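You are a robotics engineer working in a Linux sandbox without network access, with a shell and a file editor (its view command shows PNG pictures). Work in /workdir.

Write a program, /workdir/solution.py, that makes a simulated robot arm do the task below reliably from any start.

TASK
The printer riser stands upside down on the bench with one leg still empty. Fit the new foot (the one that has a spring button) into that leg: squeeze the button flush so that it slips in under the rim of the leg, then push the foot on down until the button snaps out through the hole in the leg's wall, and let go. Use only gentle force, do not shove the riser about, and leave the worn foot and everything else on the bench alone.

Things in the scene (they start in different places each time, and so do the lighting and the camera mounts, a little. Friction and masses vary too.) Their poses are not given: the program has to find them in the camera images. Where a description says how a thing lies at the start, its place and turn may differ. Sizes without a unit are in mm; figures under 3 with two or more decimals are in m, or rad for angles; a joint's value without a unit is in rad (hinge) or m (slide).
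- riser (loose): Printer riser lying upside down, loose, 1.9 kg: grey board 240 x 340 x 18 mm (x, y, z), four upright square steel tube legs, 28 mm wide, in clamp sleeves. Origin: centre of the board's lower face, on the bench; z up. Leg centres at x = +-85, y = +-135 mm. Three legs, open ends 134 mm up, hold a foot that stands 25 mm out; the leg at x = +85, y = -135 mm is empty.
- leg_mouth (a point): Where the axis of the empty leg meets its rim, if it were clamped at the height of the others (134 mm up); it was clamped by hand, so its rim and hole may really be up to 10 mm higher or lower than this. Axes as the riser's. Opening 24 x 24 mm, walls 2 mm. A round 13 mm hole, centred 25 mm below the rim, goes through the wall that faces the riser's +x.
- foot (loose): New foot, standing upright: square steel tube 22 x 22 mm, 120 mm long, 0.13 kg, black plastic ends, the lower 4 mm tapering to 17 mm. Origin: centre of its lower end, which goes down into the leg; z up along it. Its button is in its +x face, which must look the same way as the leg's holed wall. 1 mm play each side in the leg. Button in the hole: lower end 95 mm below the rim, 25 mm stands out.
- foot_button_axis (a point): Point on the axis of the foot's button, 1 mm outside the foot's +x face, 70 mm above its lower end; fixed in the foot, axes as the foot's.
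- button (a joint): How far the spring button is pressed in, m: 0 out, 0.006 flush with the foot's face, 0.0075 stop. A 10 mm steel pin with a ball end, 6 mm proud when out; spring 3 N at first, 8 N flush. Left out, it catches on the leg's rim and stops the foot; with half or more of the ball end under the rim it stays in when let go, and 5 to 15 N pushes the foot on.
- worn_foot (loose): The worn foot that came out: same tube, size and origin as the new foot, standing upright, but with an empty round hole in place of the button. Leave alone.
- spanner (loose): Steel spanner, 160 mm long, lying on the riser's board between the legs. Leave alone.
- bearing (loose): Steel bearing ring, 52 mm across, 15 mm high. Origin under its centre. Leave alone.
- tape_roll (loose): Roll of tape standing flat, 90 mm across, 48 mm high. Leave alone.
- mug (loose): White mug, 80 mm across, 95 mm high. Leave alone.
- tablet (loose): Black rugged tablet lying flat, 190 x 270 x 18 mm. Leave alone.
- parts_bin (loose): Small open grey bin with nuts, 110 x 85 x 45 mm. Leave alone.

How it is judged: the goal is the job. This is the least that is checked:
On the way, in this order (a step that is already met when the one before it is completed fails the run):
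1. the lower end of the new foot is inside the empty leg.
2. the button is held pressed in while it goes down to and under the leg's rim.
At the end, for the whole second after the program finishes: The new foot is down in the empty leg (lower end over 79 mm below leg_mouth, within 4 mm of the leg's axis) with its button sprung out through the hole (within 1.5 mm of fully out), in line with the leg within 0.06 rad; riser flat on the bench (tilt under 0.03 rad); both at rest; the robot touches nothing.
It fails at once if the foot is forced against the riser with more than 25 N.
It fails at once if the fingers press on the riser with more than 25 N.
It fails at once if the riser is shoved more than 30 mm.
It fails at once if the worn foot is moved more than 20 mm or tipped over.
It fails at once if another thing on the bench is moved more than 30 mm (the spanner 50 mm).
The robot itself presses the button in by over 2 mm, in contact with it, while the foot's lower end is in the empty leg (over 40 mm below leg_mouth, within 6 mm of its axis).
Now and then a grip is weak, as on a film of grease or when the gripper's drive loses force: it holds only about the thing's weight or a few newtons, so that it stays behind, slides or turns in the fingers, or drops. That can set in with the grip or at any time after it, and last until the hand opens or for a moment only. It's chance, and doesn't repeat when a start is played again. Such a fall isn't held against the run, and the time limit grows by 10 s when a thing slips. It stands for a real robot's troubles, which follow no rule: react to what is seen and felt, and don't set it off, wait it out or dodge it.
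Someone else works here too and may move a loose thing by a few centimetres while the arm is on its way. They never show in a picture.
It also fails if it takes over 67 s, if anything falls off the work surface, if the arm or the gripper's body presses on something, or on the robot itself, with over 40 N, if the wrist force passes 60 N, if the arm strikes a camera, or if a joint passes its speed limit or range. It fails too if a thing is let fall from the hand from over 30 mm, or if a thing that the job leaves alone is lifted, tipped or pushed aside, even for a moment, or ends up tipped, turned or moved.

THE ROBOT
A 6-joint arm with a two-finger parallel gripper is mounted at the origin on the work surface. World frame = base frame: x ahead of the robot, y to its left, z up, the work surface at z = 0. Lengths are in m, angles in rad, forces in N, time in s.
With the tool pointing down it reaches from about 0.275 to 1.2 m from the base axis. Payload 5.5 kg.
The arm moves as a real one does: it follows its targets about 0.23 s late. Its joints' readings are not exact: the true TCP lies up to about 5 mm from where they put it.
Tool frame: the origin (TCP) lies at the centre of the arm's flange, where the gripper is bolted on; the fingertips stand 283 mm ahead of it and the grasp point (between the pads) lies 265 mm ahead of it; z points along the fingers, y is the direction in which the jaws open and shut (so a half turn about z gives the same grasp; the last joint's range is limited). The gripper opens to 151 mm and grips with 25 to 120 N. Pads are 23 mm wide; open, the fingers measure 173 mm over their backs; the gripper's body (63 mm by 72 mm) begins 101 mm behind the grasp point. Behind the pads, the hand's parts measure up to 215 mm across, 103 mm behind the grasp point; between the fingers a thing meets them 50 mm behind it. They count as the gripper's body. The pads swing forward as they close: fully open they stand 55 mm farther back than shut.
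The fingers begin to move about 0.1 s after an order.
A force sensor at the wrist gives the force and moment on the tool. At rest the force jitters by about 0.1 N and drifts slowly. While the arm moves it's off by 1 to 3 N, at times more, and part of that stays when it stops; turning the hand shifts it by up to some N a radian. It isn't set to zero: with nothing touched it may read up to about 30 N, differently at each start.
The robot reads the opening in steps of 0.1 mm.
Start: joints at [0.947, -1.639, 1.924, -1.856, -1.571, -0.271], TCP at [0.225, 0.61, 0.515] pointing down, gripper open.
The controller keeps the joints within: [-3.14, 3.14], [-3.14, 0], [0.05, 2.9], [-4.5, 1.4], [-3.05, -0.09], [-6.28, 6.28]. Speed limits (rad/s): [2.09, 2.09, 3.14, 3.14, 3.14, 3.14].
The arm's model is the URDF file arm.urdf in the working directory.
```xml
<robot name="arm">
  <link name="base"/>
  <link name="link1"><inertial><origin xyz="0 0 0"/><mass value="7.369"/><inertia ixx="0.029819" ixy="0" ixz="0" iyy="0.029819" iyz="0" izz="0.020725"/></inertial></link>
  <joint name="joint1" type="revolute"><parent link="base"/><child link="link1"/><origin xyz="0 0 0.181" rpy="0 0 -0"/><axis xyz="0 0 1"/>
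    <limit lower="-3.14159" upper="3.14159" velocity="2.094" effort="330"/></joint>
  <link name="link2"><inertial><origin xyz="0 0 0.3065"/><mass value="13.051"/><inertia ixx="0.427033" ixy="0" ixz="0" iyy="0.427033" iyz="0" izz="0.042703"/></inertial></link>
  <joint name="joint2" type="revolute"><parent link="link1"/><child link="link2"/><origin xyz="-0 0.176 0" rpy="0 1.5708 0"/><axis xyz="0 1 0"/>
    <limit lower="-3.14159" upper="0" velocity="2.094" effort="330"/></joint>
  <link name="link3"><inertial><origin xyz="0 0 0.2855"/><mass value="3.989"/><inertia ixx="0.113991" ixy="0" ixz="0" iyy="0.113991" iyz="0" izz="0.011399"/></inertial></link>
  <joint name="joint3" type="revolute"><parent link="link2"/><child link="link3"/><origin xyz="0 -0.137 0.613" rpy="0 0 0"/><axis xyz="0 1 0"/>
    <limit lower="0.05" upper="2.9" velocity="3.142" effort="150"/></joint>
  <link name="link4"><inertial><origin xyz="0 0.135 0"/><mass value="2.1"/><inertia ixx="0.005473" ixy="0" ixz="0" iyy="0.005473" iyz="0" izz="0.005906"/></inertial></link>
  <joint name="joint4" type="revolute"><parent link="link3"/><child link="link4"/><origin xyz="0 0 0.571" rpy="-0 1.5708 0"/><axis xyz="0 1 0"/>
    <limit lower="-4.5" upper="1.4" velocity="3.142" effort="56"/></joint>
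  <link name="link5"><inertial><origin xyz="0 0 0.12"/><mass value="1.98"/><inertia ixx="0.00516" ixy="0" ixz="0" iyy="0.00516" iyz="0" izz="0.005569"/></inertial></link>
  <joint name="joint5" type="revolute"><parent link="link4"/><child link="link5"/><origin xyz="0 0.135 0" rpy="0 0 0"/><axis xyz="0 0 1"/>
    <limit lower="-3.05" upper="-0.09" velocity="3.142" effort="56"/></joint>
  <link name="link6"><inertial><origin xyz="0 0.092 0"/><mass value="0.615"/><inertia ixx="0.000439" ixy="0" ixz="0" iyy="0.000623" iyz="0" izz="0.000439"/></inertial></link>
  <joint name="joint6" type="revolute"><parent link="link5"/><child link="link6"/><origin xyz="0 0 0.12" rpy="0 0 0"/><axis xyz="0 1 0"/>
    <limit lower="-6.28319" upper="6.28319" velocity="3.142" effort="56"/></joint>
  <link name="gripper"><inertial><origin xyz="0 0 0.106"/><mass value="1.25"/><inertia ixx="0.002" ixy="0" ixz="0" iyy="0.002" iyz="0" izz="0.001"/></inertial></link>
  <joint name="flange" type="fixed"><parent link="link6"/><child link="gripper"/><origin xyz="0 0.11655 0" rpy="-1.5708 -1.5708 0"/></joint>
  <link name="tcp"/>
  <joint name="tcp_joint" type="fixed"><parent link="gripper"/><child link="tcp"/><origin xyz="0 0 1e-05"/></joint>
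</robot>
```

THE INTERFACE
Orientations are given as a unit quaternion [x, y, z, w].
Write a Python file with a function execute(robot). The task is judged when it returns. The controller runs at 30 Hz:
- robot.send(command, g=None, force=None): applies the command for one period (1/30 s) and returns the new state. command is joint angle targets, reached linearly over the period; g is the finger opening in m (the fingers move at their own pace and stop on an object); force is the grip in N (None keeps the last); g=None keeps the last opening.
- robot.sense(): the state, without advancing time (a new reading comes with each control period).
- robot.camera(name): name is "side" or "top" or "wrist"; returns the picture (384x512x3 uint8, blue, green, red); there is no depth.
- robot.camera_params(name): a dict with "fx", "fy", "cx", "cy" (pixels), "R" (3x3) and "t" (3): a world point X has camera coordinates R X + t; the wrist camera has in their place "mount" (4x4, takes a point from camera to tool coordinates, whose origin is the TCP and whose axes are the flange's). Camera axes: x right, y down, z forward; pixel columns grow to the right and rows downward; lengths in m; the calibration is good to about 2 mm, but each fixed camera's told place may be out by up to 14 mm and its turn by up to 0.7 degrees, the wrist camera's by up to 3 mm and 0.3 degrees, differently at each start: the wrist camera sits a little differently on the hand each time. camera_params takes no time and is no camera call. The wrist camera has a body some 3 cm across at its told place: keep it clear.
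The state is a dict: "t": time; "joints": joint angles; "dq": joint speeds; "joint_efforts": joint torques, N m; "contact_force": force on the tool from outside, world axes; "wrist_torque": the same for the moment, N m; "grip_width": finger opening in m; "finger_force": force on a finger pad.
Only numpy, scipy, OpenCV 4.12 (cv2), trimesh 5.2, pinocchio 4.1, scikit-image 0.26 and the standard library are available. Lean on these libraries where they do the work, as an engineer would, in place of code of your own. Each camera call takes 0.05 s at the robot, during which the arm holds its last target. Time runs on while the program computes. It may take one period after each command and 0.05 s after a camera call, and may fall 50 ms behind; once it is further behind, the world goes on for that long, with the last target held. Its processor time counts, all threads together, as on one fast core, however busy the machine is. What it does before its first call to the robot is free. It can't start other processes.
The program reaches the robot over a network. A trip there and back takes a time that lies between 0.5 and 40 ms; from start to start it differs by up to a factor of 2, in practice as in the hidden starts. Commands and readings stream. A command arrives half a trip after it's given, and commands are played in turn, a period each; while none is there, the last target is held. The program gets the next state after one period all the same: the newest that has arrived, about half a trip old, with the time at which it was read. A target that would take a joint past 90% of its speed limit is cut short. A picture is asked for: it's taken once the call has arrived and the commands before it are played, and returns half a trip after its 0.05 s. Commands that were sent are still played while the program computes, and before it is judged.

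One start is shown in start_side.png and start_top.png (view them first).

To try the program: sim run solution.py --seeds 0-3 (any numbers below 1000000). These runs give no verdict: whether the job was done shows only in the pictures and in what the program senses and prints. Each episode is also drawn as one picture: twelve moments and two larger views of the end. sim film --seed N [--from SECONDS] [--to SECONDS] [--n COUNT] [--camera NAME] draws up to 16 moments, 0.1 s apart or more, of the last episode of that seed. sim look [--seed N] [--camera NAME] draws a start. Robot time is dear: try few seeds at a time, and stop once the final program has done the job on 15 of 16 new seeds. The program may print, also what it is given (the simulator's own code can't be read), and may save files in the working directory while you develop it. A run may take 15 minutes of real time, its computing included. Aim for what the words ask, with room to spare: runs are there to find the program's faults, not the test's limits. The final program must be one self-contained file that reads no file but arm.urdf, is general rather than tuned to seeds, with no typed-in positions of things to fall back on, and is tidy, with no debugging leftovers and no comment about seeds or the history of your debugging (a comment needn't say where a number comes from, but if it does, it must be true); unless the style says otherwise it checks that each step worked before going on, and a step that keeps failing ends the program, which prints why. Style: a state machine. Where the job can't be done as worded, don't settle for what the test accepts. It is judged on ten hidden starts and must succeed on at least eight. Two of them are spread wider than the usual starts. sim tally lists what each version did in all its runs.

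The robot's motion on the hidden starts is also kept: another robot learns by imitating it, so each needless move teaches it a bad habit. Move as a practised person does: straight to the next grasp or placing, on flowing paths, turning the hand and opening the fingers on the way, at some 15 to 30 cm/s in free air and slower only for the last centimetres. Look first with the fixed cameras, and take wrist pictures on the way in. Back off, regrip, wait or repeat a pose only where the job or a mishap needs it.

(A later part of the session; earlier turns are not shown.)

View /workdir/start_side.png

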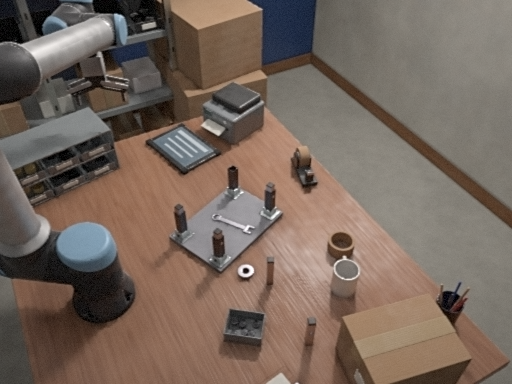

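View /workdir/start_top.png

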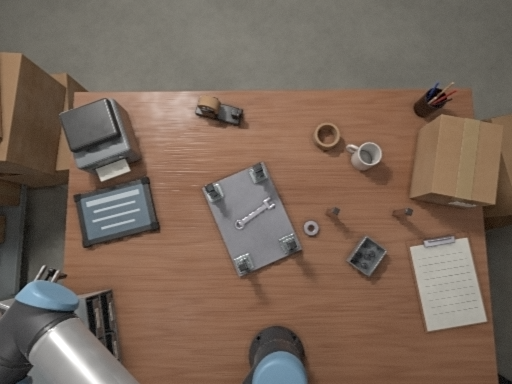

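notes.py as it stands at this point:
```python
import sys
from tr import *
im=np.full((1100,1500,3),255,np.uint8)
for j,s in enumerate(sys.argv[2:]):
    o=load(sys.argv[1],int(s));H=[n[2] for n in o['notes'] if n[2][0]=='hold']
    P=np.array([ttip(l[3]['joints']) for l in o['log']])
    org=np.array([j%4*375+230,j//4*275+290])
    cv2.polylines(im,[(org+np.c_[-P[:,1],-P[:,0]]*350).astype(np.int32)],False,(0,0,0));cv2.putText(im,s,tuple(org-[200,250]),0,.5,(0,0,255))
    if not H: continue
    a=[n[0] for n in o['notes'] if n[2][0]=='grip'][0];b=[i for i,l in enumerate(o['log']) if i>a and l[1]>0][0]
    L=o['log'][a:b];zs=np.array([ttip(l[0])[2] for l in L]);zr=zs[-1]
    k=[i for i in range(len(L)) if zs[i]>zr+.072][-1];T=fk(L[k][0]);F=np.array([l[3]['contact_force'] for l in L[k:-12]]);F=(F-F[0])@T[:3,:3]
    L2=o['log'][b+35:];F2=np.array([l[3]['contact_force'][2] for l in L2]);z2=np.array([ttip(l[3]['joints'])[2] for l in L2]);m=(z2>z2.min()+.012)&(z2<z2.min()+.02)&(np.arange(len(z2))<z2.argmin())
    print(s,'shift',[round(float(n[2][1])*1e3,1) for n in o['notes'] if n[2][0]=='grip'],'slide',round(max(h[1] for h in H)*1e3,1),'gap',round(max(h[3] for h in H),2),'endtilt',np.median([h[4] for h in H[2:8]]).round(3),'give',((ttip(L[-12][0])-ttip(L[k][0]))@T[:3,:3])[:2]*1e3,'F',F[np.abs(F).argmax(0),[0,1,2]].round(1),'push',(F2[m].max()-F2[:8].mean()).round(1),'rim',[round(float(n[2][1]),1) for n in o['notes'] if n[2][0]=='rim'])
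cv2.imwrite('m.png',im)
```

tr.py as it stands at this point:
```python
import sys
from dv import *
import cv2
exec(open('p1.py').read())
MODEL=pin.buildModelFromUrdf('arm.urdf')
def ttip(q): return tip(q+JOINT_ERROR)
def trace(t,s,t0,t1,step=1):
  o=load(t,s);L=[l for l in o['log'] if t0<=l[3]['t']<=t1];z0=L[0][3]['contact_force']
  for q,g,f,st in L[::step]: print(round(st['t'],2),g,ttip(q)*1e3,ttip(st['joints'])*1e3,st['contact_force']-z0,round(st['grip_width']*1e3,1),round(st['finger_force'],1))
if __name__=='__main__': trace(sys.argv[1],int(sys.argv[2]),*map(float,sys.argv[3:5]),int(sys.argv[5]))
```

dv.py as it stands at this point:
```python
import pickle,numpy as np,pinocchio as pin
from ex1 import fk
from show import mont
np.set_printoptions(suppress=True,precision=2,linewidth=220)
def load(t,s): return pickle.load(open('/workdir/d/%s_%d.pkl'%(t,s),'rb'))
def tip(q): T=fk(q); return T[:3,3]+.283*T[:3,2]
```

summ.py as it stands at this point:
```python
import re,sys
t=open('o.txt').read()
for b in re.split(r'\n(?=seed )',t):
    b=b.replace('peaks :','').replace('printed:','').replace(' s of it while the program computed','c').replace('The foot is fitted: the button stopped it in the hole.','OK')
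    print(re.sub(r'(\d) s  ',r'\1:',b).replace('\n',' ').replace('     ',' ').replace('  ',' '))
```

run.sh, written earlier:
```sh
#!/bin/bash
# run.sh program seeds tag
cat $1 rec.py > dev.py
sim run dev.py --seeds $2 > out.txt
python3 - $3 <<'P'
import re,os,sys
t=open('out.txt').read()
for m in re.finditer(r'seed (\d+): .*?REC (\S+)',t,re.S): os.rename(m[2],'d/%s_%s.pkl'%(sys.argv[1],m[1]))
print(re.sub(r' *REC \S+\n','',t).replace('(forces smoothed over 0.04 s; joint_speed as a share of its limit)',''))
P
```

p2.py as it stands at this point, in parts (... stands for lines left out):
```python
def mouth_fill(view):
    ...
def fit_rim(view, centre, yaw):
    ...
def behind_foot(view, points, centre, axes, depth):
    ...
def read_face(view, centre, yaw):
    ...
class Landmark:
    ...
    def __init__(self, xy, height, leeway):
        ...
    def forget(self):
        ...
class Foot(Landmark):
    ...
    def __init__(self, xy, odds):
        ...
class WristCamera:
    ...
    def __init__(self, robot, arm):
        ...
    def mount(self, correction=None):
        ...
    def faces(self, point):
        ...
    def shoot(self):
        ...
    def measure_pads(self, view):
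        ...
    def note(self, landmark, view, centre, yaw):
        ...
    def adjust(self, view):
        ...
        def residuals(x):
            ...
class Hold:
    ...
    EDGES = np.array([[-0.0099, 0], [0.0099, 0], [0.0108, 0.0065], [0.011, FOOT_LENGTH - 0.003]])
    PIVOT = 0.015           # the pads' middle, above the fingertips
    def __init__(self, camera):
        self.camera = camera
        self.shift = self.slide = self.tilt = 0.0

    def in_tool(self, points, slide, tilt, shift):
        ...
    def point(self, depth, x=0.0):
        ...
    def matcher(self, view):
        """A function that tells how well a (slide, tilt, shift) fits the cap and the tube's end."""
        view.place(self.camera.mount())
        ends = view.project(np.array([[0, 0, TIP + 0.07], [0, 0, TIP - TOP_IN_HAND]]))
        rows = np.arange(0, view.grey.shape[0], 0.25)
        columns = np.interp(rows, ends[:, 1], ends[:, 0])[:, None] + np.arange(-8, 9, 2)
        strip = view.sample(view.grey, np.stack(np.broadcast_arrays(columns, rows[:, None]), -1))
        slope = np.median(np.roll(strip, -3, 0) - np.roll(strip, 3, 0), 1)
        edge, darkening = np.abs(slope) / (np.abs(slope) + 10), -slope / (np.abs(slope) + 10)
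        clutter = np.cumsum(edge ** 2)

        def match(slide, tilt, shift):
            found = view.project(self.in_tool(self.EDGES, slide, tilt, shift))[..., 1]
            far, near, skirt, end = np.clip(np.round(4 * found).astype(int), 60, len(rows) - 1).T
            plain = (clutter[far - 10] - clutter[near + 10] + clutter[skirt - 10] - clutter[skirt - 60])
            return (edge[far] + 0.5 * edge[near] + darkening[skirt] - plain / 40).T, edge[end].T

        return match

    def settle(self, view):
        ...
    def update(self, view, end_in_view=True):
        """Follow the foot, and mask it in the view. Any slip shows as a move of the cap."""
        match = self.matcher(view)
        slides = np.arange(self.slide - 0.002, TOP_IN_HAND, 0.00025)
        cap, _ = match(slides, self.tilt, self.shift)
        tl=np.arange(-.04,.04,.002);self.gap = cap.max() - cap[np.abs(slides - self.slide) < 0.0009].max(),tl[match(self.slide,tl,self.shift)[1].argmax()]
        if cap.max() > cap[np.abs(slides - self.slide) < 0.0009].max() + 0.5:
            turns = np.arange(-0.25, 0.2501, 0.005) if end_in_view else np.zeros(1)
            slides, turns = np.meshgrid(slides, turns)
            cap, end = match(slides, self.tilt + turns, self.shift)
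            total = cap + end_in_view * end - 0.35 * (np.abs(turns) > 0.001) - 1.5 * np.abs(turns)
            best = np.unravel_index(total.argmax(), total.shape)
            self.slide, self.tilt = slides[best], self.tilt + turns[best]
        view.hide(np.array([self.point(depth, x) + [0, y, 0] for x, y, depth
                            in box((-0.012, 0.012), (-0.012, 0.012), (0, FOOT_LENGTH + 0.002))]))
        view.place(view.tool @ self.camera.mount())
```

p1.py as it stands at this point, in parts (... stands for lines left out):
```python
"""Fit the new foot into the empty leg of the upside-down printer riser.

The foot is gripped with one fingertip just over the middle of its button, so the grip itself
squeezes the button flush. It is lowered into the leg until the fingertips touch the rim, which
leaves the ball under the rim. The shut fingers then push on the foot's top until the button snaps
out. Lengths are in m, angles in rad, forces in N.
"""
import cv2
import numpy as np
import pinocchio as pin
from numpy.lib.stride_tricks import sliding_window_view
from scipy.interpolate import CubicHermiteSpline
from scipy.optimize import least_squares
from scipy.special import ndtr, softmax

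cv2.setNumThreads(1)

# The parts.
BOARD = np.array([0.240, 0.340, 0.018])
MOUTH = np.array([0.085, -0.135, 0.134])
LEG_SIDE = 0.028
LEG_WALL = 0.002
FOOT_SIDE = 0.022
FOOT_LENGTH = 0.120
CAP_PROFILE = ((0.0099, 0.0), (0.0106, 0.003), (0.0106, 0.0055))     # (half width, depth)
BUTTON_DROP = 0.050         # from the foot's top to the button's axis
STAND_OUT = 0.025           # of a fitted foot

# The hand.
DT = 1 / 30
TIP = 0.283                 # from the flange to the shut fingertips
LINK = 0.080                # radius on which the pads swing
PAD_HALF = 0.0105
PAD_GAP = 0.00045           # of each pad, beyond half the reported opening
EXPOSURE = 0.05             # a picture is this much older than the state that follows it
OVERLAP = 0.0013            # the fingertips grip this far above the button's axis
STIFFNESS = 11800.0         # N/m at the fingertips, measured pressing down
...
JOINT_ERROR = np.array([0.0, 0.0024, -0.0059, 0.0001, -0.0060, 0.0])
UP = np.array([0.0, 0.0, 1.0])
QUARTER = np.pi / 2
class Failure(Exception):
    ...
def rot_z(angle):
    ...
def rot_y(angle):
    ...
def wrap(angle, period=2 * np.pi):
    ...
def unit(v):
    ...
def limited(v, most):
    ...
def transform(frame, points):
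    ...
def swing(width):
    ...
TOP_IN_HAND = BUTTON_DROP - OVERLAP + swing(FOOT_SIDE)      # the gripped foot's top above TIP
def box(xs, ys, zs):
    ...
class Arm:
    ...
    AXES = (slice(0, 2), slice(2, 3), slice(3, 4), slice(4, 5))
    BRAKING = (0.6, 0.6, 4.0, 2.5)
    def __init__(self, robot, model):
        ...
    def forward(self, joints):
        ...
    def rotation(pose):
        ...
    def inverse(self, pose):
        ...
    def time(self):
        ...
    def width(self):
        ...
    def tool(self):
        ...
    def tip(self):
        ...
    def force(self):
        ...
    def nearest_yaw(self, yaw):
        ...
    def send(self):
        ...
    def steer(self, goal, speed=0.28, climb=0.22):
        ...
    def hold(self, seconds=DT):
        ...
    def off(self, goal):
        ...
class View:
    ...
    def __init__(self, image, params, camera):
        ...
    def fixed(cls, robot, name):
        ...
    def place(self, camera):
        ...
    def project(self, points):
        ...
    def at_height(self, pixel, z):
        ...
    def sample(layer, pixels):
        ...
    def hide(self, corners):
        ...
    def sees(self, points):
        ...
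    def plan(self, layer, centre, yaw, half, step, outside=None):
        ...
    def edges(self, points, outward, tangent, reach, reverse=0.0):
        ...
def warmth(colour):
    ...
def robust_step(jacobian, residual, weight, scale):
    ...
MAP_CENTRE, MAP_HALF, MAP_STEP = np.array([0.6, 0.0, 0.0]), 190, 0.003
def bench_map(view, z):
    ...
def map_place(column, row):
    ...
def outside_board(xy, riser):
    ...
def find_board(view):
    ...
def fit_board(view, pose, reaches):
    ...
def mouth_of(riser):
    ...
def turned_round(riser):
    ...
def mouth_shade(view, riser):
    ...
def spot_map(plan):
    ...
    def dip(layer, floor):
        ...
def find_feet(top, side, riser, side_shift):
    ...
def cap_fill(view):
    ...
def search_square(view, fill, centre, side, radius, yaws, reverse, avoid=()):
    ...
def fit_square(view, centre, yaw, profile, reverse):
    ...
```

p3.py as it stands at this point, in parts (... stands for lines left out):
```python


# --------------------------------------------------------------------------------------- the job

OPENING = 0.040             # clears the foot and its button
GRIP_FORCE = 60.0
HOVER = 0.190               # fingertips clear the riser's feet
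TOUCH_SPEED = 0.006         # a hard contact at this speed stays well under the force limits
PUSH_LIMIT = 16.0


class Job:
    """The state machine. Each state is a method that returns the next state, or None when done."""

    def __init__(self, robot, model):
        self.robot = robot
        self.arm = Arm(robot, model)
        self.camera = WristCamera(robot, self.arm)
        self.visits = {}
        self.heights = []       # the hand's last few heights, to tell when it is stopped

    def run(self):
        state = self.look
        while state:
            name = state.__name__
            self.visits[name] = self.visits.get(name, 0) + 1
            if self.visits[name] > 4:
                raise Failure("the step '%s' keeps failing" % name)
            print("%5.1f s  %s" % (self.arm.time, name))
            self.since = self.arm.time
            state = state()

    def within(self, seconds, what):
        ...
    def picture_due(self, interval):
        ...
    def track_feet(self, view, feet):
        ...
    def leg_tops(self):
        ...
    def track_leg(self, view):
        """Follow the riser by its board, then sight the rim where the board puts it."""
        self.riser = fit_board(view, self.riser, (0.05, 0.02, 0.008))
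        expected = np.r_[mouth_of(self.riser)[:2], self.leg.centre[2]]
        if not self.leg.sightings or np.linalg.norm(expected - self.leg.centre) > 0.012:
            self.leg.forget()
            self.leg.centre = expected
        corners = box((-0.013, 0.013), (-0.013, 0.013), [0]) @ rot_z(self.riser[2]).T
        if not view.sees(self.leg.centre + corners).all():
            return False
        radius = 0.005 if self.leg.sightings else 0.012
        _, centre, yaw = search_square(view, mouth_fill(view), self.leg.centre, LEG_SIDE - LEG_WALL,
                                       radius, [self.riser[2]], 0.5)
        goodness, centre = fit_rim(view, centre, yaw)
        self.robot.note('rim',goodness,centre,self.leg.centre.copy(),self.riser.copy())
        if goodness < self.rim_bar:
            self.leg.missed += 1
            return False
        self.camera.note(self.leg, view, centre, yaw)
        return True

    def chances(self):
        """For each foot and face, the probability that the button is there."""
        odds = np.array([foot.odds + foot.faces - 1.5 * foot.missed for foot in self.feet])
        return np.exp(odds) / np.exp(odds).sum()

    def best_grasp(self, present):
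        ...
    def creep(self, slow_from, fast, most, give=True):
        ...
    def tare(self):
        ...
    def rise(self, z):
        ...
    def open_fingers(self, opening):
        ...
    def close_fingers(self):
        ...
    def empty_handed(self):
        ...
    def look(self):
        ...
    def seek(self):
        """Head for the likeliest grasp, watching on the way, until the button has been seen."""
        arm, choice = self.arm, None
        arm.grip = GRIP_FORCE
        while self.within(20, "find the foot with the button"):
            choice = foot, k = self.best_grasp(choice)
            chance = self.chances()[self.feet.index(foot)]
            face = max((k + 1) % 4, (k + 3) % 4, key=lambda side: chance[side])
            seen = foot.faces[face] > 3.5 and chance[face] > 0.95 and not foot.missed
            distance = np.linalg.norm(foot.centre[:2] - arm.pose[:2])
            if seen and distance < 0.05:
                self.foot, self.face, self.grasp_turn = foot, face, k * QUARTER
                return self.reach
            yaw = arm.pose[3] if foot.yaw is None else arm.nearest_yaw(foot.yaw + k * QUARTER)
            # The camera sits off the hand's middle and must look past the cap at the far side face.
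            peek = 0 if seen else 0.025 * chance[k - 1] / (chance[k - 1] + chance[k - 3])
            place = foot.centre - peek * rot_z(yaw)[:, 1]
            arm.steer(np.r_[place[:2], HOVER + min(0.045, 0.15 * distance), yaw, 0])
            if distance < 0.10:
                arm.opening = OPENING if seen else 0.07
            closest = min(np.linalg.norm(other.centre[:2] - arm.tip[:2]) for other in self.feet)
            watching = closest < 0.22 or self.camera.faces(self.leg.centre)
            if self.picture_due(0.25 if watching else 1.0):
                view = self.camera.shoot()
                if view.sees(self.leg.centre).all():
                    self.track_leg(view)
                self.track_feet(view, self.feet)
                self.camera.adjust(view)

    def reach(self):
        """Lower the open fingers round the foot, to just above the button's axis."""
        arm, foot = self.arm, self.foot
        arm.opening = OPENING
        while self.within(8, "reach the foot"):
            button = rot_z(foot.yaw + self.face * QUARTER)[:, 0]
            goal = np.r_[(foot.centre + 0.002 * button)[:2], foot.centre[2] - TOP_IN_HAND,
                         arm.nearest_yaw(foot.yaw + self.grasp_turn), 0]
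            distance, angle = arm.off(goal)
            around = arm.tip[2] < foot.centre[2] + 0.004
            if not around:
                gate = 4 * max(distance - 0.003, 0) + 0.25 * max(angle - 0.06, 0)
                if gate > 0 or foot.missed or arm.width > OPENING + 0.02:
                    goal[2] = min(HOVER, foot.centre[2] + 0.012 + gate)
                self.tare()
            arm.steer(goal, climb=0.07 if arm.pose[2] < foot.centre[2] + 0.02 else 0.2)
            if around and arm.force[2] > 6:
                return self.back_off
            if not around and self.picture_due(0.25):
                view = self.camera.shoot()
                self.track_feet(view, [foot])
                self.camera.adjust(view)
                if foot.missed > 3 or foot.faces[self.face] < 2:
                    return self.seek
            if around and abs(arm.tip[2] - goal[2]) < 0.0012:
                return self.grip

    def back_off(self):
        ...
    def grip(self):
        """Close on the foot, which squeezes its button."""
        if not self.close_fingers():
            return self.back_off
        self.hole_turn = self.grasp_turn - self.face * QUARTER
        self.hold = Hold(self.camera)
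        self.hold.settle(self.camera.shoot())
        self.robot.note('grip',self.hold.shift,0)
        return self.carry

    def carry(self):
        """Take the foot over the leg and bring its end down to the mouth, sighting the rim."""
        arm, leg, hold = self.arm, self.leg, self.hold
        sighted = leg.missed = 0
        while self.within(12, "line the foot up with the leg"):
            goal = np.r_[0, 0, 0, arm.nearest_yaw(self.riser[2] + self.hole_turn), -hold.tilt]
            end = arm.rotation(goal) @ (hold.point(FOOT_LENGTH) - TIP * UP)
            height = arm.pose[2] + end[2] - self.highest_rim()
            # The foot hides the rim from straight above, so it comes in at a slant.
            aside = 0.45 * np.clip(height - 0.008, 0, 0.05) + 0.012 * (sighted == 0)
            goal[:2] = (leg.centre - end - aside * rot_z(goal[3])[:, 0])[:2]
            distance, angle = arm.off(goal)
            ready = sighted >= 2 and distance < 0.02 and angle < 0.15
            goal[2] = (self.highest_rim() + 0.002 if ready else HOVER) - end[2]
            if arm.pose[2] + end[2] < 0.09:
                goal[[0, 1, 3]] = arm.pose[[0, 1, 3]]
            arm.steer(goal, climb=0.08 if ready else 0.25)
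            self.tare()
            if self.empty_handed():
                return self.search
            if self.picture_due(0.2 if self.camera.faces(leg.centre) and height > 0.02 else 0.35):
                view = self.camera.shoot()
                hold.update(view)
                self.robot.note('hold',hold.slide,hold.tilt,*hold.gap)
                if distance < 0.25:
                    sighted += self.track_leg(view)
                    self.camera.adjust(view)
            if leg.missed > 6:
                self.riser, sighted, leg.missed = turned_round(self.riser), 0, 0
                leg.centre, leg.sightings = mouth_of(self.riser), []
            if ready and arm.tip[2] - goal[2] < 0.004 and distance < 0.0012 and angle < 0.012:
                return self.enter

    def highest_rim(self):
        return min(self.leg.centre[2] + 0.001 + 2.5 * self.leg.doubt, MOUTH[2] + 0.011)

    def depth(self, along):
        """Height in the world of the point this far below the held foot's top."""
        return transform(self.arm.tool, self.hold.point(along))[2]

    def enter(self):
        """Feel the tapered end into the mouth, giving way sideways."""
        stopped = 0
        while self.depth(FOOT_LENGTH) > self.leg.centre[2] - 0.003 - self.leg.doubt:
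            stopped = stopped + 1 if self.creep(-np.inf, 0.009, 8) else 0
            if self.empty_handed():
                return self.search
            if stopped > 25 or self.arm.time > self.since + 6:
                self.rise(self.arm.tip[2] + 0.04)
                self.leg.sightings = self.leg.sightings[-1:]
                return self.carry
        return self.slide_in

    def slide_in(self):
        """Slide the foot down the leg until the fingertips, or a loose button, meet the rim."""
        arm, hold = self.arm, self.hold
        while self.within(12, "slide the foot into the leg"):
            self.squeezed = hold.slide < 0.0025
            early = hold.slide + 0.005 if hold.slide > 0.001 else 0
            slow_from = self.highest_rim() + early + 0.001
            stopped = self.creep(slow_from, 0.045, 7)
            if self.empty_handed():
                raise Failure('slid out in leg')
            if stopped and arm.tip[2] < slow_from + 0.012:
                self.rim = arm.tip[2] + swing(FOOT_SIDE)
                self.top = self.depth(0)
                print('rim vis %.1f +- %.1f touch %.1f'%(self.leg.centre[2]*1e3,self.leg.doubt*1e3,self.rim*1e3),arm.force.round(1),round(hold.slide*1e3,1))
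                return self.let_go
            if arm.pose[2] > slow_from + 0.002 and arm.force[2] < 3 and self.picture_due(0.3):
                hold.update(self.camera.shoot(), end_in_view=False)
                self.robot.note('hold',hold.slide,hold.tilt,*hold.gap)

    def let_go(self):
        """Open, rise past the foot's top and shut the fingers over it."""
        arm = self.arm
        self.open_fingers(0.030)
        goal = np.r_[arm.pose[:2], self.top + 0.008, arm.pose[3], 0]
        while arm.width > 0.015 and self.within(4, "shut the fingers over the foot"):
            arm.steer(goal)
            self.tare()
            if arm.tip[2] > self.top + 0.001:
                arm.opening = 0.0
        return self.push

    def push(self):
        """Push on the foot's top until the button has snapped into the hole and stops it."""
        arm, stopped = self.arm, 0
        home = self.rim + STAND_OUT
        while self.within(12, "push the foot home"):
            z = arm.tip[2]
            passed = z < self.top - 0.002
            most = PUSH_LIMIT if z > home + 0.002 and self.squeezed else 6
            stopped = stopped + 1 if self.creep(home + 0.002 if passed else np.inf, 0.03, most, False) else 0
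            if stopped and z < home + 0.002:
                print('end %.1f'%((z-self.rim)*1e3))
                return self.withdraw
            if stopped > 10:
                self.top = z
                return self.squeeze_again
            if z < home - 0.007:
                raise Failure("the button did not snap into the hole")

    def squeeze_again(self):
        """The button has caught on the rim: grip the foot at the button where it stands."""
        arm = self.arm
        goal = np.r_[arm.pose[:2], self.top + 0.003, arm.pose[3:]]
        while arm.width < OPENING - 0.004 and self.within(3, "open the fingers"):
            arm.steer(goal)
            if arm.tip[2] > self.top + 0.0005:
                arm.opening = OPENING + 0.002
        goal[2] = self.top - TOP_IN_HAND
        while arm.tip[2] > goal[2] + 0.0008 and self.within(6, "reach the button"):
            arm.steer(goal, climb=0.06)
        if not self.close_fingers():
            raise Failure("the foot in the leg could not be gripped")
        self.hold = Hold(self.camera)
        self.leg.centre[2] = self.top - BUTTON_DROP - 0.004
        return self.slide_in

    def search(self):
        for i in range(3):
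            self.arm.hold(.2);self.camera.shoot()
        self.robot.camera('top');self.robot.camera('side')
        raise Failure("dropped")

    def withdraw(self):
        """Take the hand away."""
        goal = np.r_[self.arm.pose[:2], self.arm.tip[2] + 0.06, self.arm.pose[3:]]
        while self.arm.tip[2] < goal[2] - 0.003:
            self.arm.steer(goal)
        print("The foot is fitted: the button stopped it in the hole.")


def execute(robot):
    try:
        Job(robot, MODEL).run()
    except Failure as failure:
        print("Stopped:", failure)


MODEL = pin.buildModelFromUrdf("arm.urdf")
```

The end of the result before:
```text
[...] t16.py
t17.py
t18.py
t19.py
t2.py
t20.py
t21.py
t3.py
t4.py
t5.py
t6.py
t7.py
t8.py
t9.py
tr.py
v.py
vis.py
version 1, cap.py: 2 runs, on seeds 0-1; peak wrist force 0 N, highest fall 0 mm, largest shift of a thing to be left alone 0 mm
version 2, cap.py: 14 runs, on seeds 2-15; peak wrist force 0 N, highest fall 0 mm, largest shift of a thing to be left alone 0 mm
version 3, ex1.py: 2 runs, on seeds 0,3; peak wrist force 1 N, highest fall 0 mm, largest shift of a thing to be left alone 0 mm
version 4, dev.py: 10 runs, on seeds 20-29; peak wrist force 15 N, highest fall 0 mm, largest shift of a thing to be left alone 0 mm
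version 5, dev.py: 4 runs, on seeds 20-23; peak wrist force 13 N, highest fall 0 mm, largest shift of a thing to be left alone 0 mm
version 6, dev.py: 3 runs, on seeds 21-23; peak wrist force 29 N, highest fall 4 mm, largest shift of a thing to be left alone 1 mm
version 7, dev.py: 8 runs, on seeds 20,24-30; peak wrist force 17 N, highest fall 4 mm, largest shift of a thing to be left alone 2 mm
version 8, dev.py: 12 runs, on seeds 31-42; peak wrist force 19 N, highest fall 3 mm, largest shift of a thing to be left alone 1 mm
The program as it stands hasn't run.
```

```bash
cd /workdir && cat rp.py; cat out.txt | head -60; python3 notes.py e 31 32 33 35 39
```

```bash
cd /workdir && python3 - <<'P'
from tr import *
o=load('e',33);T=o['log'][-1][3]['t']
trace('e',33,T-2.2,T-.3,2)
b=[i for i,l in enumerate(o['log']) if l[1]==0.03][0];t=o['log'][b][3]['t']
print();trace('e',33,t-1.0,t+.3,1)
P
```

```text
import sys
from dv import *
exec(open(sys.argv[1]).read())
class Rp:
    def __init__(s,o): s.o=o;s.i=0;s.k=0;s.st=o['pics'][0]['b']
    def sense(s): return s.st
    def note(s,*a): pass
    def camera_params(s,n): return s.o['params'][n]
    def camera(s,n): p=s.o['pics'][s.k];s.k+=1;s.st=p['b'];return p['im']
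    def send(s,*a): s.st=s.o['log'][s.i][3];s.i+=1;return s.st
o=load(sys.argv[2],int(sys.argv[3]));r=Rp(o);J=Job(r,MODEL)
J.picture_due=lambda dt: r.k<len(o['pics']) and o['pics'][r.k]['n']<=r.i
adj=J.camera.adjust
def a2(v):
    adj(v);print(r.k-1,round(r.st['t'],1),J.arm.tip*1e3,round(np.degrees(J.arm.pose[3])),*[(f.centre[:2]*1e3,len(f.sightings),int(f.missed),round(np.degrees(f.yaw or 0)),f.faces.round(1),round(float(f.odds),1)) for f in J.feet],J.leg.centre*1e3)
J.camera.adjust=a2
try: J.run()
except Exception as e: print(repr(e))
mont([p['im'][::1] for p in o['pics'][int(sys.argv[4]):int(sys.argv[5])]],4,'m.png')
seed 31: ran (30.39 s, 0.12 s of it while the program computed)
  peaks (forces smoothed over 0.04 s; joint_speed as a share of its limit): {'wrist_N': 11.36, 'joint_speed': 0.43}; upsets: ['foot was moved 18 mm at 3.6 s']
  printed:
      0.0 s  look
      0.0 s  seek
      5.3 s  reach
      7.5 s  grip
      7.9 s  carry
     10.7 s  enter
     13.7 s  slide_in
    rim vis 134.7 +- 4.5 touch 146.5 [-0.3  0.7  7.2] 3.0
     16.8 s  let_go
     17.9 s  push
     20.1 s  squeeze_again
     22.4 s  slide_in
    rim vis 137.0 +- 4.5 touch 138.0 [-3.8  2.8  9.1] 0.0
     23.4 s  let_go
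     24.5 s  push
    end 22.0
     28.2 s  withdraw
    The foot is fitted: the button stopped it in the hole.
    REC /workdir/d/run_17992201122326.pkl
seed 32: ran (32.34 s, 0.12 s of it while the program computed)
  peaks (forces smoothed over 0.04 s; joint_speed as a share of its limit): {'wrist_N': 14.66, 'joint_speed': 0.7}
  printed:
      0.0 s  look
      0.0 s  seek
      5.4 s  reach
      7.5 s  grip
      7.8 s  carry
     13.3 s  enter
     15.9 s  slide_in
    rim vis 134.6 +- 5.9 touch 148.7 [-0.2 -0.1  5.8] 5.2
     18.9 s  let_go
     19.9 s  push
     22.1 s  squeeze_again
     24.3 s  slide_in
    rim vis 137.2 +- 5.9 touch 138.1 [-5.6 -1.2 12.7] 0.0
     25.4 s  let_go
     26.5 s  push
    end 22.1
     30.2 s  withdraw
    The foot is fitted: the button stopped it in the hole.
    REC /workdir/d/run_17992201258151.pkl
seed 33: ran (24.12 s, 0.11 s of it while the program computed)
  peaks (forces smoothed over 0.04 s; joint_speed as a share of its limit): {'wrist_N': 17.94, 'joint_speed': 0.51}; upsets: ['foot was moved 18 mm at 5.2 s']
  printed:
      0.0 s  look
      0.0 s  seek
      5.1 s  reach
      7.6 s  grip
      8.0 s  carry
     12.1 s  enter
     13.6 s  slide_in
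    rim vis 138.4 +- 1.6 touch 136.1 [-7.  -0.4 15.2] 0.0
     17.1 s  let_go
     18.2 s  push
    end 22.1
     22.0 s  withdraw
    The foot is fitted: the button stopped it in the hole.
31 shift [0.8] slide 3.0 gap 1.62 endtilt -0.021 give [1.19 0.25] F [ 4.9 -1.  -6.2] push 0.5 rim [3.2, 2.7, 3.4]
32 shift [0.4] slide 5.2 gap 1.41 endtilt -0.002 give [ 0.27 -0.41] F [ 0.6 -0.5  0.6] push -0.1 rim [2.4, 2.1, 2.4]
33 shift [0.0] slide 0.0 gap 0.0 endtilt -0.01 give [-0.5  -0.14] F [ 0.5 -2.7 -2.6] push 2.5 rim [2.7, 2.8, 3.2, 3.4, 3.2, 2.2]
35 shift [0.3] slide 2.8 gap 1.41 endtilt -0.01 give [-0.12 -0.48] F [ 0.5 -0.5  0.8] push 0.6 rim [3.5, 3.5, 2.6, 2.8, 2.6, 3.1, 2.6, 2.5]
39 shift [1.1] slide 1.0 gap 1.23 endtilt -0.012 give [-2.45  0.07] F [-1.7 -0.5 -1.7] push 3.0 rim [2.3, 3.6, 2.4, 2.8, 2.9, 2.8]
```

```text
20.61 0.0 [488.05 169.12 168.81] [488.04 169.12 175.87] [0. 0. 0.] 0.0 0.9
20.68 0.0 [488.05 169.12 166.81] [488.07 169.11 173.99] [ 0.99 -0.54 -0.86] 0.0 0.6
20.74 0.0 [488.05 169.12 164.81] [488.09 169.12 172.08] [ 0.64 -0.59 -1.13] 0.0 0.5
20.81 0.0 [488.05 169.12 163.29] [488.08 169.12 170.12] [ 0.79  0.   -0.91] 0.0 0.6
20.88 0.0 [488.05 169.12 162.74] [488.09 169.12 168.15] [ 1.67  0.36 -2.22] 0.0 0.0
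20.94 0.0 [488.05 169.12 162.34] [488.04 169.12 166.31] [ 1.31  0.01 -2.34] 0.0 0.0
21.01 0.0 [488.05 169.12 161.94] [488.02 169.11 164.89] [ 1.59  0.07 -2.2 ] -0.0 0.0
21.07 0.0 [488.05 169.12 161.54] [488.02 169.12 163.85] [ 1.77  0.13 -2.17] 0.0 0.0
21.14 0.0 [488.05 169.12 161.14] [488.02 169.12 163.08] [ 1.64  0.07 -1.91] 0.0 0.0
21.21 0.0 [488.05 169.12 160.74] [488.03 169.12 162.48] [ 1.85  0.09 -2.08] -0.0 0.0
21.27 0.0 [488.05 169.12 160.34] [488.04 169.12 161.94] [ 1.85  0.03 -2.08] -0.0 0.0
21.34 0.0 [488.05 169.12 159.94] [488.04 169.12 161.48] [ 1.76 -0.   -2.14] 0.0 0.0
21.41 0.0 [488.05 169.12 159.54] [488.05 169.11 161.05] [ 1.7  -0.14 -2.07] 0.0 0.0
21.48 0.0 [488.05 169.12 159.14] [488.05 169.12 160.62] [ 1.71 -0.28 -2.08] -0.0 0.0
21.54 0.0 [488.05 169.12 158.74] [488.05 169.12 160.22] [ 1.74 -0.32 -2.16] 0.0 0.0
21.61 0.0 [488.05 169.12 158.34] [488.05 169.12 159.81] [ 1.82 -0.19 -2.03] -0.0 0.0
21.68 0.0 [488.05 169.12 157.94] [488.06 169.12 159.41] [ 1.79  0.04 -2.31] 0.0 0.0
21.74 0.0 [488.05 169.12 157.54] [488.05 169.11 159.01] [ 1.81 -0.21 -1.94] -0.0 0.0
21.81 0.0 [488.05 169.12 157.14] [488.11 169.12 158.67] [ 1.52 -0.14  0.24] 0.0 1.2
21.88 0.0 [488.05 169.12 158.04] [488.28 169.12 158.44] [1.68 0.   2.33] 0.0 2.2
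21.94 0.0 [488.05 169.12 157.84] [488.42 169.12 158.26] [0.06 0.01 5.67] 0.0 3.9
22.01 0.0 [488.05 169.12 158.55] [488.45 169.12 158.24] [-0.04 -0.14  5.29] 0.0 3.6
22.07 0.0 [488.05 169.12 163.15] [488.44 169.13 158.27] [ 0.16 -0.12  4.32] 0.0 3.3
22.14 0.0 [488.05 169.12 171.75] [488.28 169.12 158.56] [ 1.84 -0.26 -0.73] 0.0 0.9
22.21 0.0 [488.05 169.12 184.35] [487.96 169.12 160.04] [ 1.42  0.03 -3.59] 0.0 0.0
22.27 0.0 [488.05 169.12 196.48] [487.81 169.12 164.08] [ 1.64 -0.49 -3.84] -0.0 0.0
22.34 0.0 [488.05 169.12 205.94] [487.85 169.12 171.05] [ 1.95 -0.42 -2.95] 0.0 0.0
22.41 0.0 [488.05 169.12 212.73] [488.09 169.11 180.1 ] [ 2.13 -0.05 -2.38] 0.0 0.0
22.48 0.0 [488.05 169.12 216.86] [488.32 169.12 189.62] [ 2.52  0.   -2.09] 0.0 0.0

16.18 0.0 [488.14 169.13 139.21] [487.85 169.13 140.43] [0. 0. 0.] 20.1 59.9
16.21 0.0 [488.14 169.13 139.01] [487.84 169.13 140.22] [-0.02  0.02  0.19] 20.1 59.9
16.24 0.0 [488.14 169.13 138.81] [487.85 169.13 140.03] [0.09 0.01 0.32] 20.1 60.0
16.27 0.0 [488.14 169.13 138.61] [487.86 169.12 139.84] [0.12 0.01 0.47] 20.1 60.2
16.31 0.0 [488.14 169.13 138.41] [487.86 169.13 139.64] [ 0.26 -0.03  0.65] 20.1 60.3
16.34 0.0 [488.14 169.13 138.21] [487.88 169.12 139.47] [0.05 0.04 0.98] 20.1 60.4
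16.38 0.0 [488.14 169.13 138.01] [487.89 169.12 139.28] [0.04 0.03 1.04] 20.1 60.6
16.41 0.0 [488.14 169.13 137.81] [487.92 169.13 139.1 ] [0.09 0.05 1.19] 20.1 60.7
16.44 0.0 [488.14 169.13 137.61] [487.94 169.13 138.93] [ 0.28 -0.05  1.52] 20.1 60.7
16.48 0.0 [488.14 169.13 137.41] [487.95 169.12 138.74] [ 0.2  -0.02  1.73] 20.1 60.8
16.51 0.0 [488.14 169.13 137.21] [487.97 169.12 138.56] [ 0.33 -0.04  1.73] 20.1 60.9
16.54 0.0 [488.14 169.13 137.01] [487.99 169.12 138.37] [0.37 0.1  1.71] 20.1 61.0
16.57 0.0 [488.14 169.13 136.81] [488.01 169.12 138.19] [0.46 0.11 1.86] 20.1 60.9
16.61 0.0 [488.14 169.13 136.61] [488.02 169.12 138.  ] [0.71 0.15 1.92] 20.1 61.0
16.64 0.0 [488.14 169.13 136.41] [488.03 169.13 137.81] [0.74 0.16 2.01] 20.1 61.1
16.68 0.0 [488.14 169.13 136.21] [488.04 169.12 137.62] [0.75 0.18 2.18] 20.1 61.1
16.71 0.0 [488.14 169.13 136.01] [488.06 169.12 137.43] [1.1  0.4  2.01] 20.1 61.2
16.74 0.0 [488.14 169.13 135.81] [488.06 169.12 137.23] [0.9  0.28 1.76] 20.1 61.2
16.77 0.0 [488.14 169.13 135.61] [488.08 169.12 137.04] [1.25 0.25 1.32] 20.1 61.1
16.81 0.0 [488.14 169.13 135.41] [488.07 169.12 136.84] [1.36 0.25 1.29] 20.1 61.1
16.84 0.0 [488.14 169.13 135.21] [488.08 169.12 136.64] [1.21 0.3  1.65] 20.1 61.2
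16.88 0.0 [488.14 169.13 135.01] [488.08 169.12 136.44] [1.16 0.22 1.56] 20.1 61.2
16.91 0.0 [488.14 169.13 134.81] [488.08 169.13 136.23] [1.2  0.34 1.43] 20.1 61.2
16.94 0.0 [488.14 169.13 134.61] [488.09 169.12 136.04] [1.28 0.21 1.31] 20.1 61.2
16.98 0.0 [488.14 169.13 134.41] [488.09 169.12 135.84] [1.37 0.25 1.25] 20.1 61.2
17.01 0.0 [488.14 169.13 134.21] [488.1  169.12 135.64] [1.34 0.25 1.1 ] 20.1 61.2
17.04 0.0 [488.14 169.13 134.01] [488.09 169.12 135.43] [0.99 0.24 2.36] 20.1 62.3
17.07 0.0 [488.14 169.13 133.81] [488.16 169.11 135.32] [-1.43  0.23  8.01] 20.1 65.7
17.11 0.0 [488.11 169.12 134.73] [488.21 169.12 135.26] [-3.78  0.09 12.18] 20.1 67.8
17.14 0.0 [488.05 169.12 134.67] [488.26 169.12 135.21] [-5.81  0.06 15.98] 20.1 69.7
17.18 0.03 [488.05 169.12 135.51] [488.31 169.13 135.18] [-7.6  -0.22 18.75] 20.1 71.2
17.21 0.03 [488.05 169.12 135.51] [488.34 169.13 135.2 ] [-6.26  0.25 17.31] 20.1 70.8
17.24 0.03 [488.05 169.12 135.51] [488.36 169.14 135.21] [-5.85  0.07 15.49] 20.1 70.2
17.27 0.03 [488.05 169.12 135.51] [488.3  169.15 135.21] [ 0.22 -0.   -0.91] 21.7 13.8
17.31 0.03 [488.05 169.12 135.51] [488.24 169.14 135.07] [1.46 0.24 1.13] 26.6 0.0
17.34 0.03 [488.05 169.12 136.51] [488.16 169.13 135.06] [ 0.95 -0.02  1.12] 29.6 0.0
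17.38 0.03 [488.05 169.12 138.51] [488.11 169.13 135.11] [1.12 0.21 1.32] 30.0 0.0
17.41 0.03 [488.05 169.12 141.51] [488.08 169.12 135.19] [1.23 0.14 1.1 ] 30.0 0.0
17.44 0.03 [488.05 169.12 145.51] [488.01 169.13 135.36] [1.15 0.12 0.92] 30.0 0.0
17.48 0.03 [488.05 169.12 150.51] [487.96 169.12 135.76] [0.89 0.09 0.58] 30.0 0.0
```

```bash
cd /workdir && cat > hr.py <<'P'
# offline replay of the in-hand tracker
import sys
from dv import *
exec(open(sys.argv[1]).read())
class Rp:
    def __init__(s,o): s.o=o;s.i=0;s.k=0;s.st=o['pics'][0]['b']
    def sense(s): return s.st
    def note(s,*a): pass
    def camera_params(s,n): return s.o['params'][n]
    def camera(s,n): p=s.o['pics'][s.k];s.k+=1;s.st=p['b'];return p['im']
    def send(s,*a): s.st=s.o['log'][s.i][3];s.i+=1;return s.st
import io,contextlib
for sd in sys.argv[3:]:
    o=load(sys.argv[2],int(sd));r=Rp(o);J=Job(r,MODEL)
    J.picture_due=lambda dt: r.k<len(o['pics']) and o['pics'][r.k]['n']<=r.i
    class Stop(Exception): pass
    def carry(): raise Stop
    J.carry=carry
    try:
        with contextlib.redirect_stdout(io.StringIO()): J.run()
    except Stop: pass
    H=[n for n in o['notes'] if n[2][0]=='hold'];out=[]
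    b=[i for i,l in enumerate(o['log']) if l[1]==0.03][0]
    for n in H:
        if n[0]>b: break
        r.i=n[0];r.k=n[1]-1;r.st=J.arm.state=o['log'][n[0]-1][3]
        v=J.camera.shoot();J.hold.update(v,J.arm.tip[2]>.2);out.append((round(J.hold.slide*1e3,1),round(J.hold.tilt*1e3)))
    print(sd,[ (i,float(a[0]),a[1]) for i,a in enumerate(out) if i==0 or a!=out[i-1]],len(out))
P
python3 hr.py v.py e 31 32 35 39
python3 - <<'P'
from tr import *
for s in (31,32,35,39):
    o=load('e',s);L=o['log'];b=[i for i,l in enumerate(L) if l[1]==0.03][0]
    z=np.array([ttip(l[3]['joints'])[2] for l in L]);F=np.array([l[3]['contact_force'][2] for l in L])
    k=[i for i in range(b+40,len(L)) if F[i]-F[b+38]>6][0]
    print(s,'slide by touch',(z[b]+TOP_IN_HAND-z[k+2])*1e3)
P
```

```text
31 [(0, 2.8, 0)] 11
32 [(0, 0.0, 0), (10, 5.2, 0)] 17
35 [(0, 0.0, 0), (3, 2.8, 0)] 15
39 [(0, 2.8, 0)] 15
31 slide by touch 4.270266030546588
32 slide by touch 6.1553677032955
35 slide by touch 5.245990531770661
39 slide by touch 4.339871441693511
```

```bash
cd /workdir && cp p2.py p2_e.py && cp p3.py p3_e.py && python3 - <<'P'
s=open('p2.py').read()
s=s.replace("""        tl=np.arange(-.04,.04,.002);self.gap = cap.max() - cap[np.abs(slides - self.slide) < 0.0009].max(),tl[match(self.slide,tl,self.shift)[1].argmax()]
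""","")
s=s.replace("""        clutter = np.cumsum(edge ** 2)
""","""        clutter, near_edge = np.cumsum(edge ** 2), maximum_filter1d(edge, 11)
""").replace("/ 40).T, edge[end].T","/ 40).T, near_edge[end].T")
s=s.replace("0.35 * (np.abs(turns) > 0.001)","0.45 * (np.abs(turns) > 0.001)")
s=s.replace("""        self.shift = self.slide = self.tilt = 0.0
""","""        self.shift = self.slide = self.tilt = 0.0
        self.slipped = False
""").replace("""            self.slide, self.tilt = slides[best], self.tilt + turns[best]
""","""            self.slide, self.tilt, self.slipped = slides[best], self.tilt + turns[best], True
""")
open('p2.py','w').write(s)
s=open('p1.py').read()
s=s.replace("from scipy.optimize","from scipy.ndimage import maximum_filter1d\nfrom scipy.optimize")
s=s.replace("STAND_OUT = 0.025           # of a fitted foot\n","STAND_OUT = 0.025           # of a fitted foot\nCAUGHT = 0.055              # stand-out of a foot whose button rests on the rim\n")
open('p1.py','w').write(s)

s=open('p3.py').read()
s=s.replace("""TOUCH_SPEED = 0.006         # a hard contact at this speed stays well under the force limits
PUSH_LIMIT = 16.0
""","""TOUCH_SPEED = 0.0045        # a hard contact at this speed stays well under the force limits
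FEEL_FORCE = 7.0            # too little to force a caught button
PUSH_FORCE = 16.0           # moves a foot whose button rubs on the leg's wall
""")
s=s.replace("""        self.visits = {}
        self.heights = []       # the hand's last few heights, to tell when it is stopped
""","""        self.since = 0.0        # when the present state began
        self.heights = []       # the hand's last few heights, to tell when it is stopped
        self.riser = self.leg = self.rim_bar = None
        self.feet, self.foot = [], None
        self.face = self.grasp_face = 0     # the button and the hand's x, in quarter turns of the foot
        self.hold = None
        self.rim = None         # height at which the fingertips were stopped
        self.top = None         # of the foot standing in the leg
        self.top_doubt = 0.0    # how much lower the top may be
        self.top_if_squeezed = None         # where the top is if the button went under the rim
""")
s=s.replace("""        state = self.look
        while state:
            name = state.__name__
            self.visits[name] = self.visits.get(name, 0) + 1
            if self.visits[name] > 4:""","""        state, visits = self.look, Counter()
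        while state:
            name = state.__name__
            visits[name] += 1
            if visits[name] > 4:""")
s=s.replace("        self.robot.note('rim',goodness,centre,self.leg.centre.copy(),self.riser.copy())\n","")
s=s.replace("self.foot, self.face, self.grasp_turn = foot, face, k * QUARTER","self.foot, self.face, self.grasp_face = foot, face, k")
s=s.replace("foot.yaw + self.grasp_turn","foot.yaw + self.grasp_face * QUARTER")
s=s.replace("        self.hole_turn = self.grasp_turn - self.face * QUARTER\n","")
s=s.replace("        self.robot.note('grip',self.hold.shift,0)\n","")
s=s.replace("                self.robot.note('hold',hold.slide,hold.tilt,*hold.gap)\n","")
s=s.replace("""            goal = np.r_[0, 0, 0, arm.nearest_yaw(self.riser[2] + self.hole_turn), -hold.tilt]
""","""            yaw = self.riser[2] + (self.grasp_face - self.face) * QUARTER
            goal = np.r_[0, 0, 0, arm.nearest_yaw(yaw), -hold.tilt]
""")
a=s.index("    def highest_rim");b=s.index("def execute")
s=s[:a]+'''    def enter(self):
        """Feel the tapered end into the mouth, giving way sideways."""
        leg, stopped = self.leg, 0
        while self.height(FOOT_LENGTH) > leg.centre[2] - 0.003 - leg.doubt:
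            stopped = stopped + 1 if self.creep(-np.inf, 0.0075, FEEL_FORCE) else 0
            if self.empty_handed():
                return self.follow_down
            if stopped > 25 or self.arm.time > self.since + 8:
                leg.centre[2] = leg.height = self.height(FOOT_LENGTH)
                leg.leeway, leg.sightings = 0.002, leg.sightings[-1:]
                self.rise(self.arm.tip[2] + 0.04)
                return self.carry
        return self.slide_in

    def slide_in(self):
        """Slide the foot down the leg until the fingertips, or a loose button, meet the rim."""
        arm, hold = self.arm, self.hold
        while self.within(20, "slide the foot into the leg"):
            squeezing = arm.width < FOOT_SIDE
            early = hold.slide + 0.007 if hold.slipped or not squeezing else 0
            slow_from = self.highest_rim() + early
            if self.creep(slow_from, 0.045, FEEL_FORCE):
                self.rim, self.top = arm.tip[2] + swing(FOOT_SIDE), self.height(0)
                self.top_doubt = 0.008 if early else 0.002
                self.top_if_squeezed = arm.tip[2] + TOP_IN_HAND if squeezing else None
                return self.let_go
            if self.empty_handed():
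                return self.follow_down
            if arm.pose[2] > slow_from + 0.002 and arm.force[2] < 3 and self.picture_due(0.3):
                hold.update(self.camera.shoot(), end_in_view=False)

    def let_go(self):
        """Open, rise past the foot's top and shut the fingers over it."""
        arm, waited = self.arm, 0
        self.open_fingers(0.030)
        goal = np.r_[arm.pose[:2], self.top + 0.006, arm.pose[3], 0]
        while not self.empty_handed() and self.within(4, "shut the fingers over the foot"):
            arm.steer(goal)
            self.tare()
            if arm.tip[2] > self.top:
                arm.opening, waited = 0.0, waited + 1
            if waited > 15:
                self.top, self.top_doubt = self.top + 0.008, self.top_doubt + 0.008
                return self.let_go
        return self.push

    def push(self):
        """Push on the foot's top until the button has snapped into the hole and stops it.

        A foot that stalls where the unslipped grip left it has its button under the rim and
        may be pushed harder. One that stalls anywhere else on the way has it caught on the rim.
        """
        arm, stopped, firm = self.arm, 0, False
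        home = self.rim + STAND_OUT
        while self.within(20, "push the foot home"):
            z = arm.tip[2]
            slow_from = home + 0.001 if z < self.top - self.top_doubt else np.inf
            most = PUSH_FORCE if firm and z > home + 0.001 else FEEL_FORCE
            stopped = stopped + 1 if self.creep(slow_from, 0.03, most, give=False) else 0
            if stopped and z < home + 0.001:
                return self.withdraw
            if stopped > 8:
                if firm:
                    raise Failure("the foot is stuck in the leg")
                if self.top_if_squeezed is None or abs(z - self.top_if_squeezed) > 0.002:
                    self.top = z
                    return self.squeeze_again
                stopped, firm = 0, True
            if z < home - 0.016:
                raise Failure("the button did not snap into the hole")

    def squeeze_again(self):
        """The button has caught on the rim: grip the foot at the button where it stands."""
        arm = self.arm
        goal = np.r_[arm.pose[:2], self.top + 0.004, arm.pose[3:]]
        while arm.width < OPENING - 0.004 and self.within(3, "open the fingers"):
            arm.steer(goal)
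            if arm.tip[2] > self.top + 0.0005:
                arm.opening = OPENING + 0.002
        goal[2] = self.top + 0.001 - TOP_IN_HAND       # the foot springs back a little
        while arm.tip[2] > goal[2] + 0.0008 and self.within(6, "reach the button"):
            arm.steer(goal, climb=0.06)
            self.tare()
        if not self.close_fingers():
            return self.squeeze_again
        self.hold = Hold(self.camera)
        self.leg.centre[2] = self.top - CAUGHT
        return self.slide_in

    def follow_down(self):
        """The foot has slid out of the fingers into the leg: feel for its top."""
        self.arm.pose[2] = self.arm.tip[2]
        self.rim, self.top = self.highest_rim(), self.highest_rim() + CAUGHT
        self.top_doubt, self.top_if_squeezed = 0.022, None
        return self.push

    def search(self):
        """The foot has left the fingers: it has to be found afresh."""
        self.foot.faces[:] = 0
        return self.back_off

    def withdraw(self):
        """Take the hand away."""
        goal = np.r_[self.arm.pose[:2], self.arm.tip[2] + 0.06, self.arm.pose[3:]]
        while self.arm.tip[2] < goal[2] - 0.003:
            self.arm.steer(goal)
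        print("The foot is fitted: the button stopped it in the hole.")


'''+s[b:]
s=s.replace('''    def chances(self):''','''    def highest_rim(self):
        return min(self.leg.centre[2] + 0.001 + 2.5 * self.leg.doubt, MOUTH[2] + 0.011)

    def height(self, depth):
        """Height in the world of the point this far below the held foot's top."""
        return transform(self.arm.tool, self.hold.point(depth))[2]

    def chances(self):''')
open('p3.py','w').write(s)
s=open('p1.py').read()
s=s.replace("import cv2\n","from collections import Counter\n\nimport cv2\n",1)
open('p1.py','w').write(s)
P
cat > dbg.py <<'P'

# ---- development prints
for _n in ('let_go','withdraw','squeeze_again','enter'):
    def _w(n=_n,f=getattr(Job,_n)):
        def g(s):
            if n=='let_go': print('[vis %.1f+-%.1f touch %.1f slide %.1f tilt %d]'%(s.leg.centre[2]*1e3,s.leg.doubt*1e3,s.rim*1e3,s.hold.slide*1e3,s.hold.tilt*1e3))
            if n in('withdraw','squeeze_again'): print('[top-rim %.1f]'%((s.arm.tip[2]-s.rim)*1e3))
            return f(s)
        g.__name__=n; setattr(Job,n,g)
    _w()
P
cat p1.py p2.py p3.py > v.py; python3 hr.py v.py e 31 32 35 39; cat v.py dbg.py > w.py; ./run.sh w.py 31,32,35,39 f | grep -v drawn > o.txt; python3 summ.py
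```

```text
31 [(0, 2.8, 0)] 11
32 [(0, 0.0, 0), (10, 5.2, 0)] 17
35 [(0, 0.0, 0), (3, 3.3, 0)] 15
39 [(0, 2.8, 0)] 15
seed 31: ran (24.7 s, 0.19c)  {'wrist_N': 11.28, 'joint_speed': 0.44}; upsets: ['foot was moved 18 mm at 3.7 s'] 0.0:look  0.0:seek  5.4:reach  7.6:grip  8.0:carry 10.8:enter 13.9:slide_in 17.4:let_go [vis 135.8+-4.4 touch 138.0 slide 0.0 tilt 0] 18.6:push 22.6:withdraw [top-rim 22.1] OK
seed 32: ran (27.39 s, 0.1c)  {'wrist_N': 11.73, 'joint_speed': 0.7} 0.0:look  0.0:seek  5.7:reach  7.7:grip  8.1:carry 13.5:enter 16.7:slide_in 20.1:let_go [vis 135.3+-5.9 touch 138.2 slide 0.0 tilt 0] 21.2:push 25.2:withdraw [top-rim 22.1] OK
seed 35: ran (25.68 s, 0.22c)  {'wrist_N': 13.1, 'joint_speed': 0.7}; upsets: ['foot was moved 22 mm at 4.0 s'] 0.0:look  0.0:seek  4.7:reach  7.5:grip  7.9:carry 12.1:enter 13.8:slide_in 18.4:let_go [vis 130.9+-1.3 touch 126.3 slide 0.0 tilt 0] 19.6:push 23.5:withdraw [top-rim 22.2] OK
seed 39: ran (24.35 s, 0.1c)  {'wrist_N': 14.54, 'joint_speed': 0.43} 0.0:look  0.0:seek  4.2:reach  6.2:grip  6.6:carry 10.8:enter 13.0:slide_in 17.1:let_go [vis 137.4+-2.6 touch 135.9 slide 0.0 tilt 0] 18.2:push 22.2:withdraw [top-rim 22.2] OK 4 run
```

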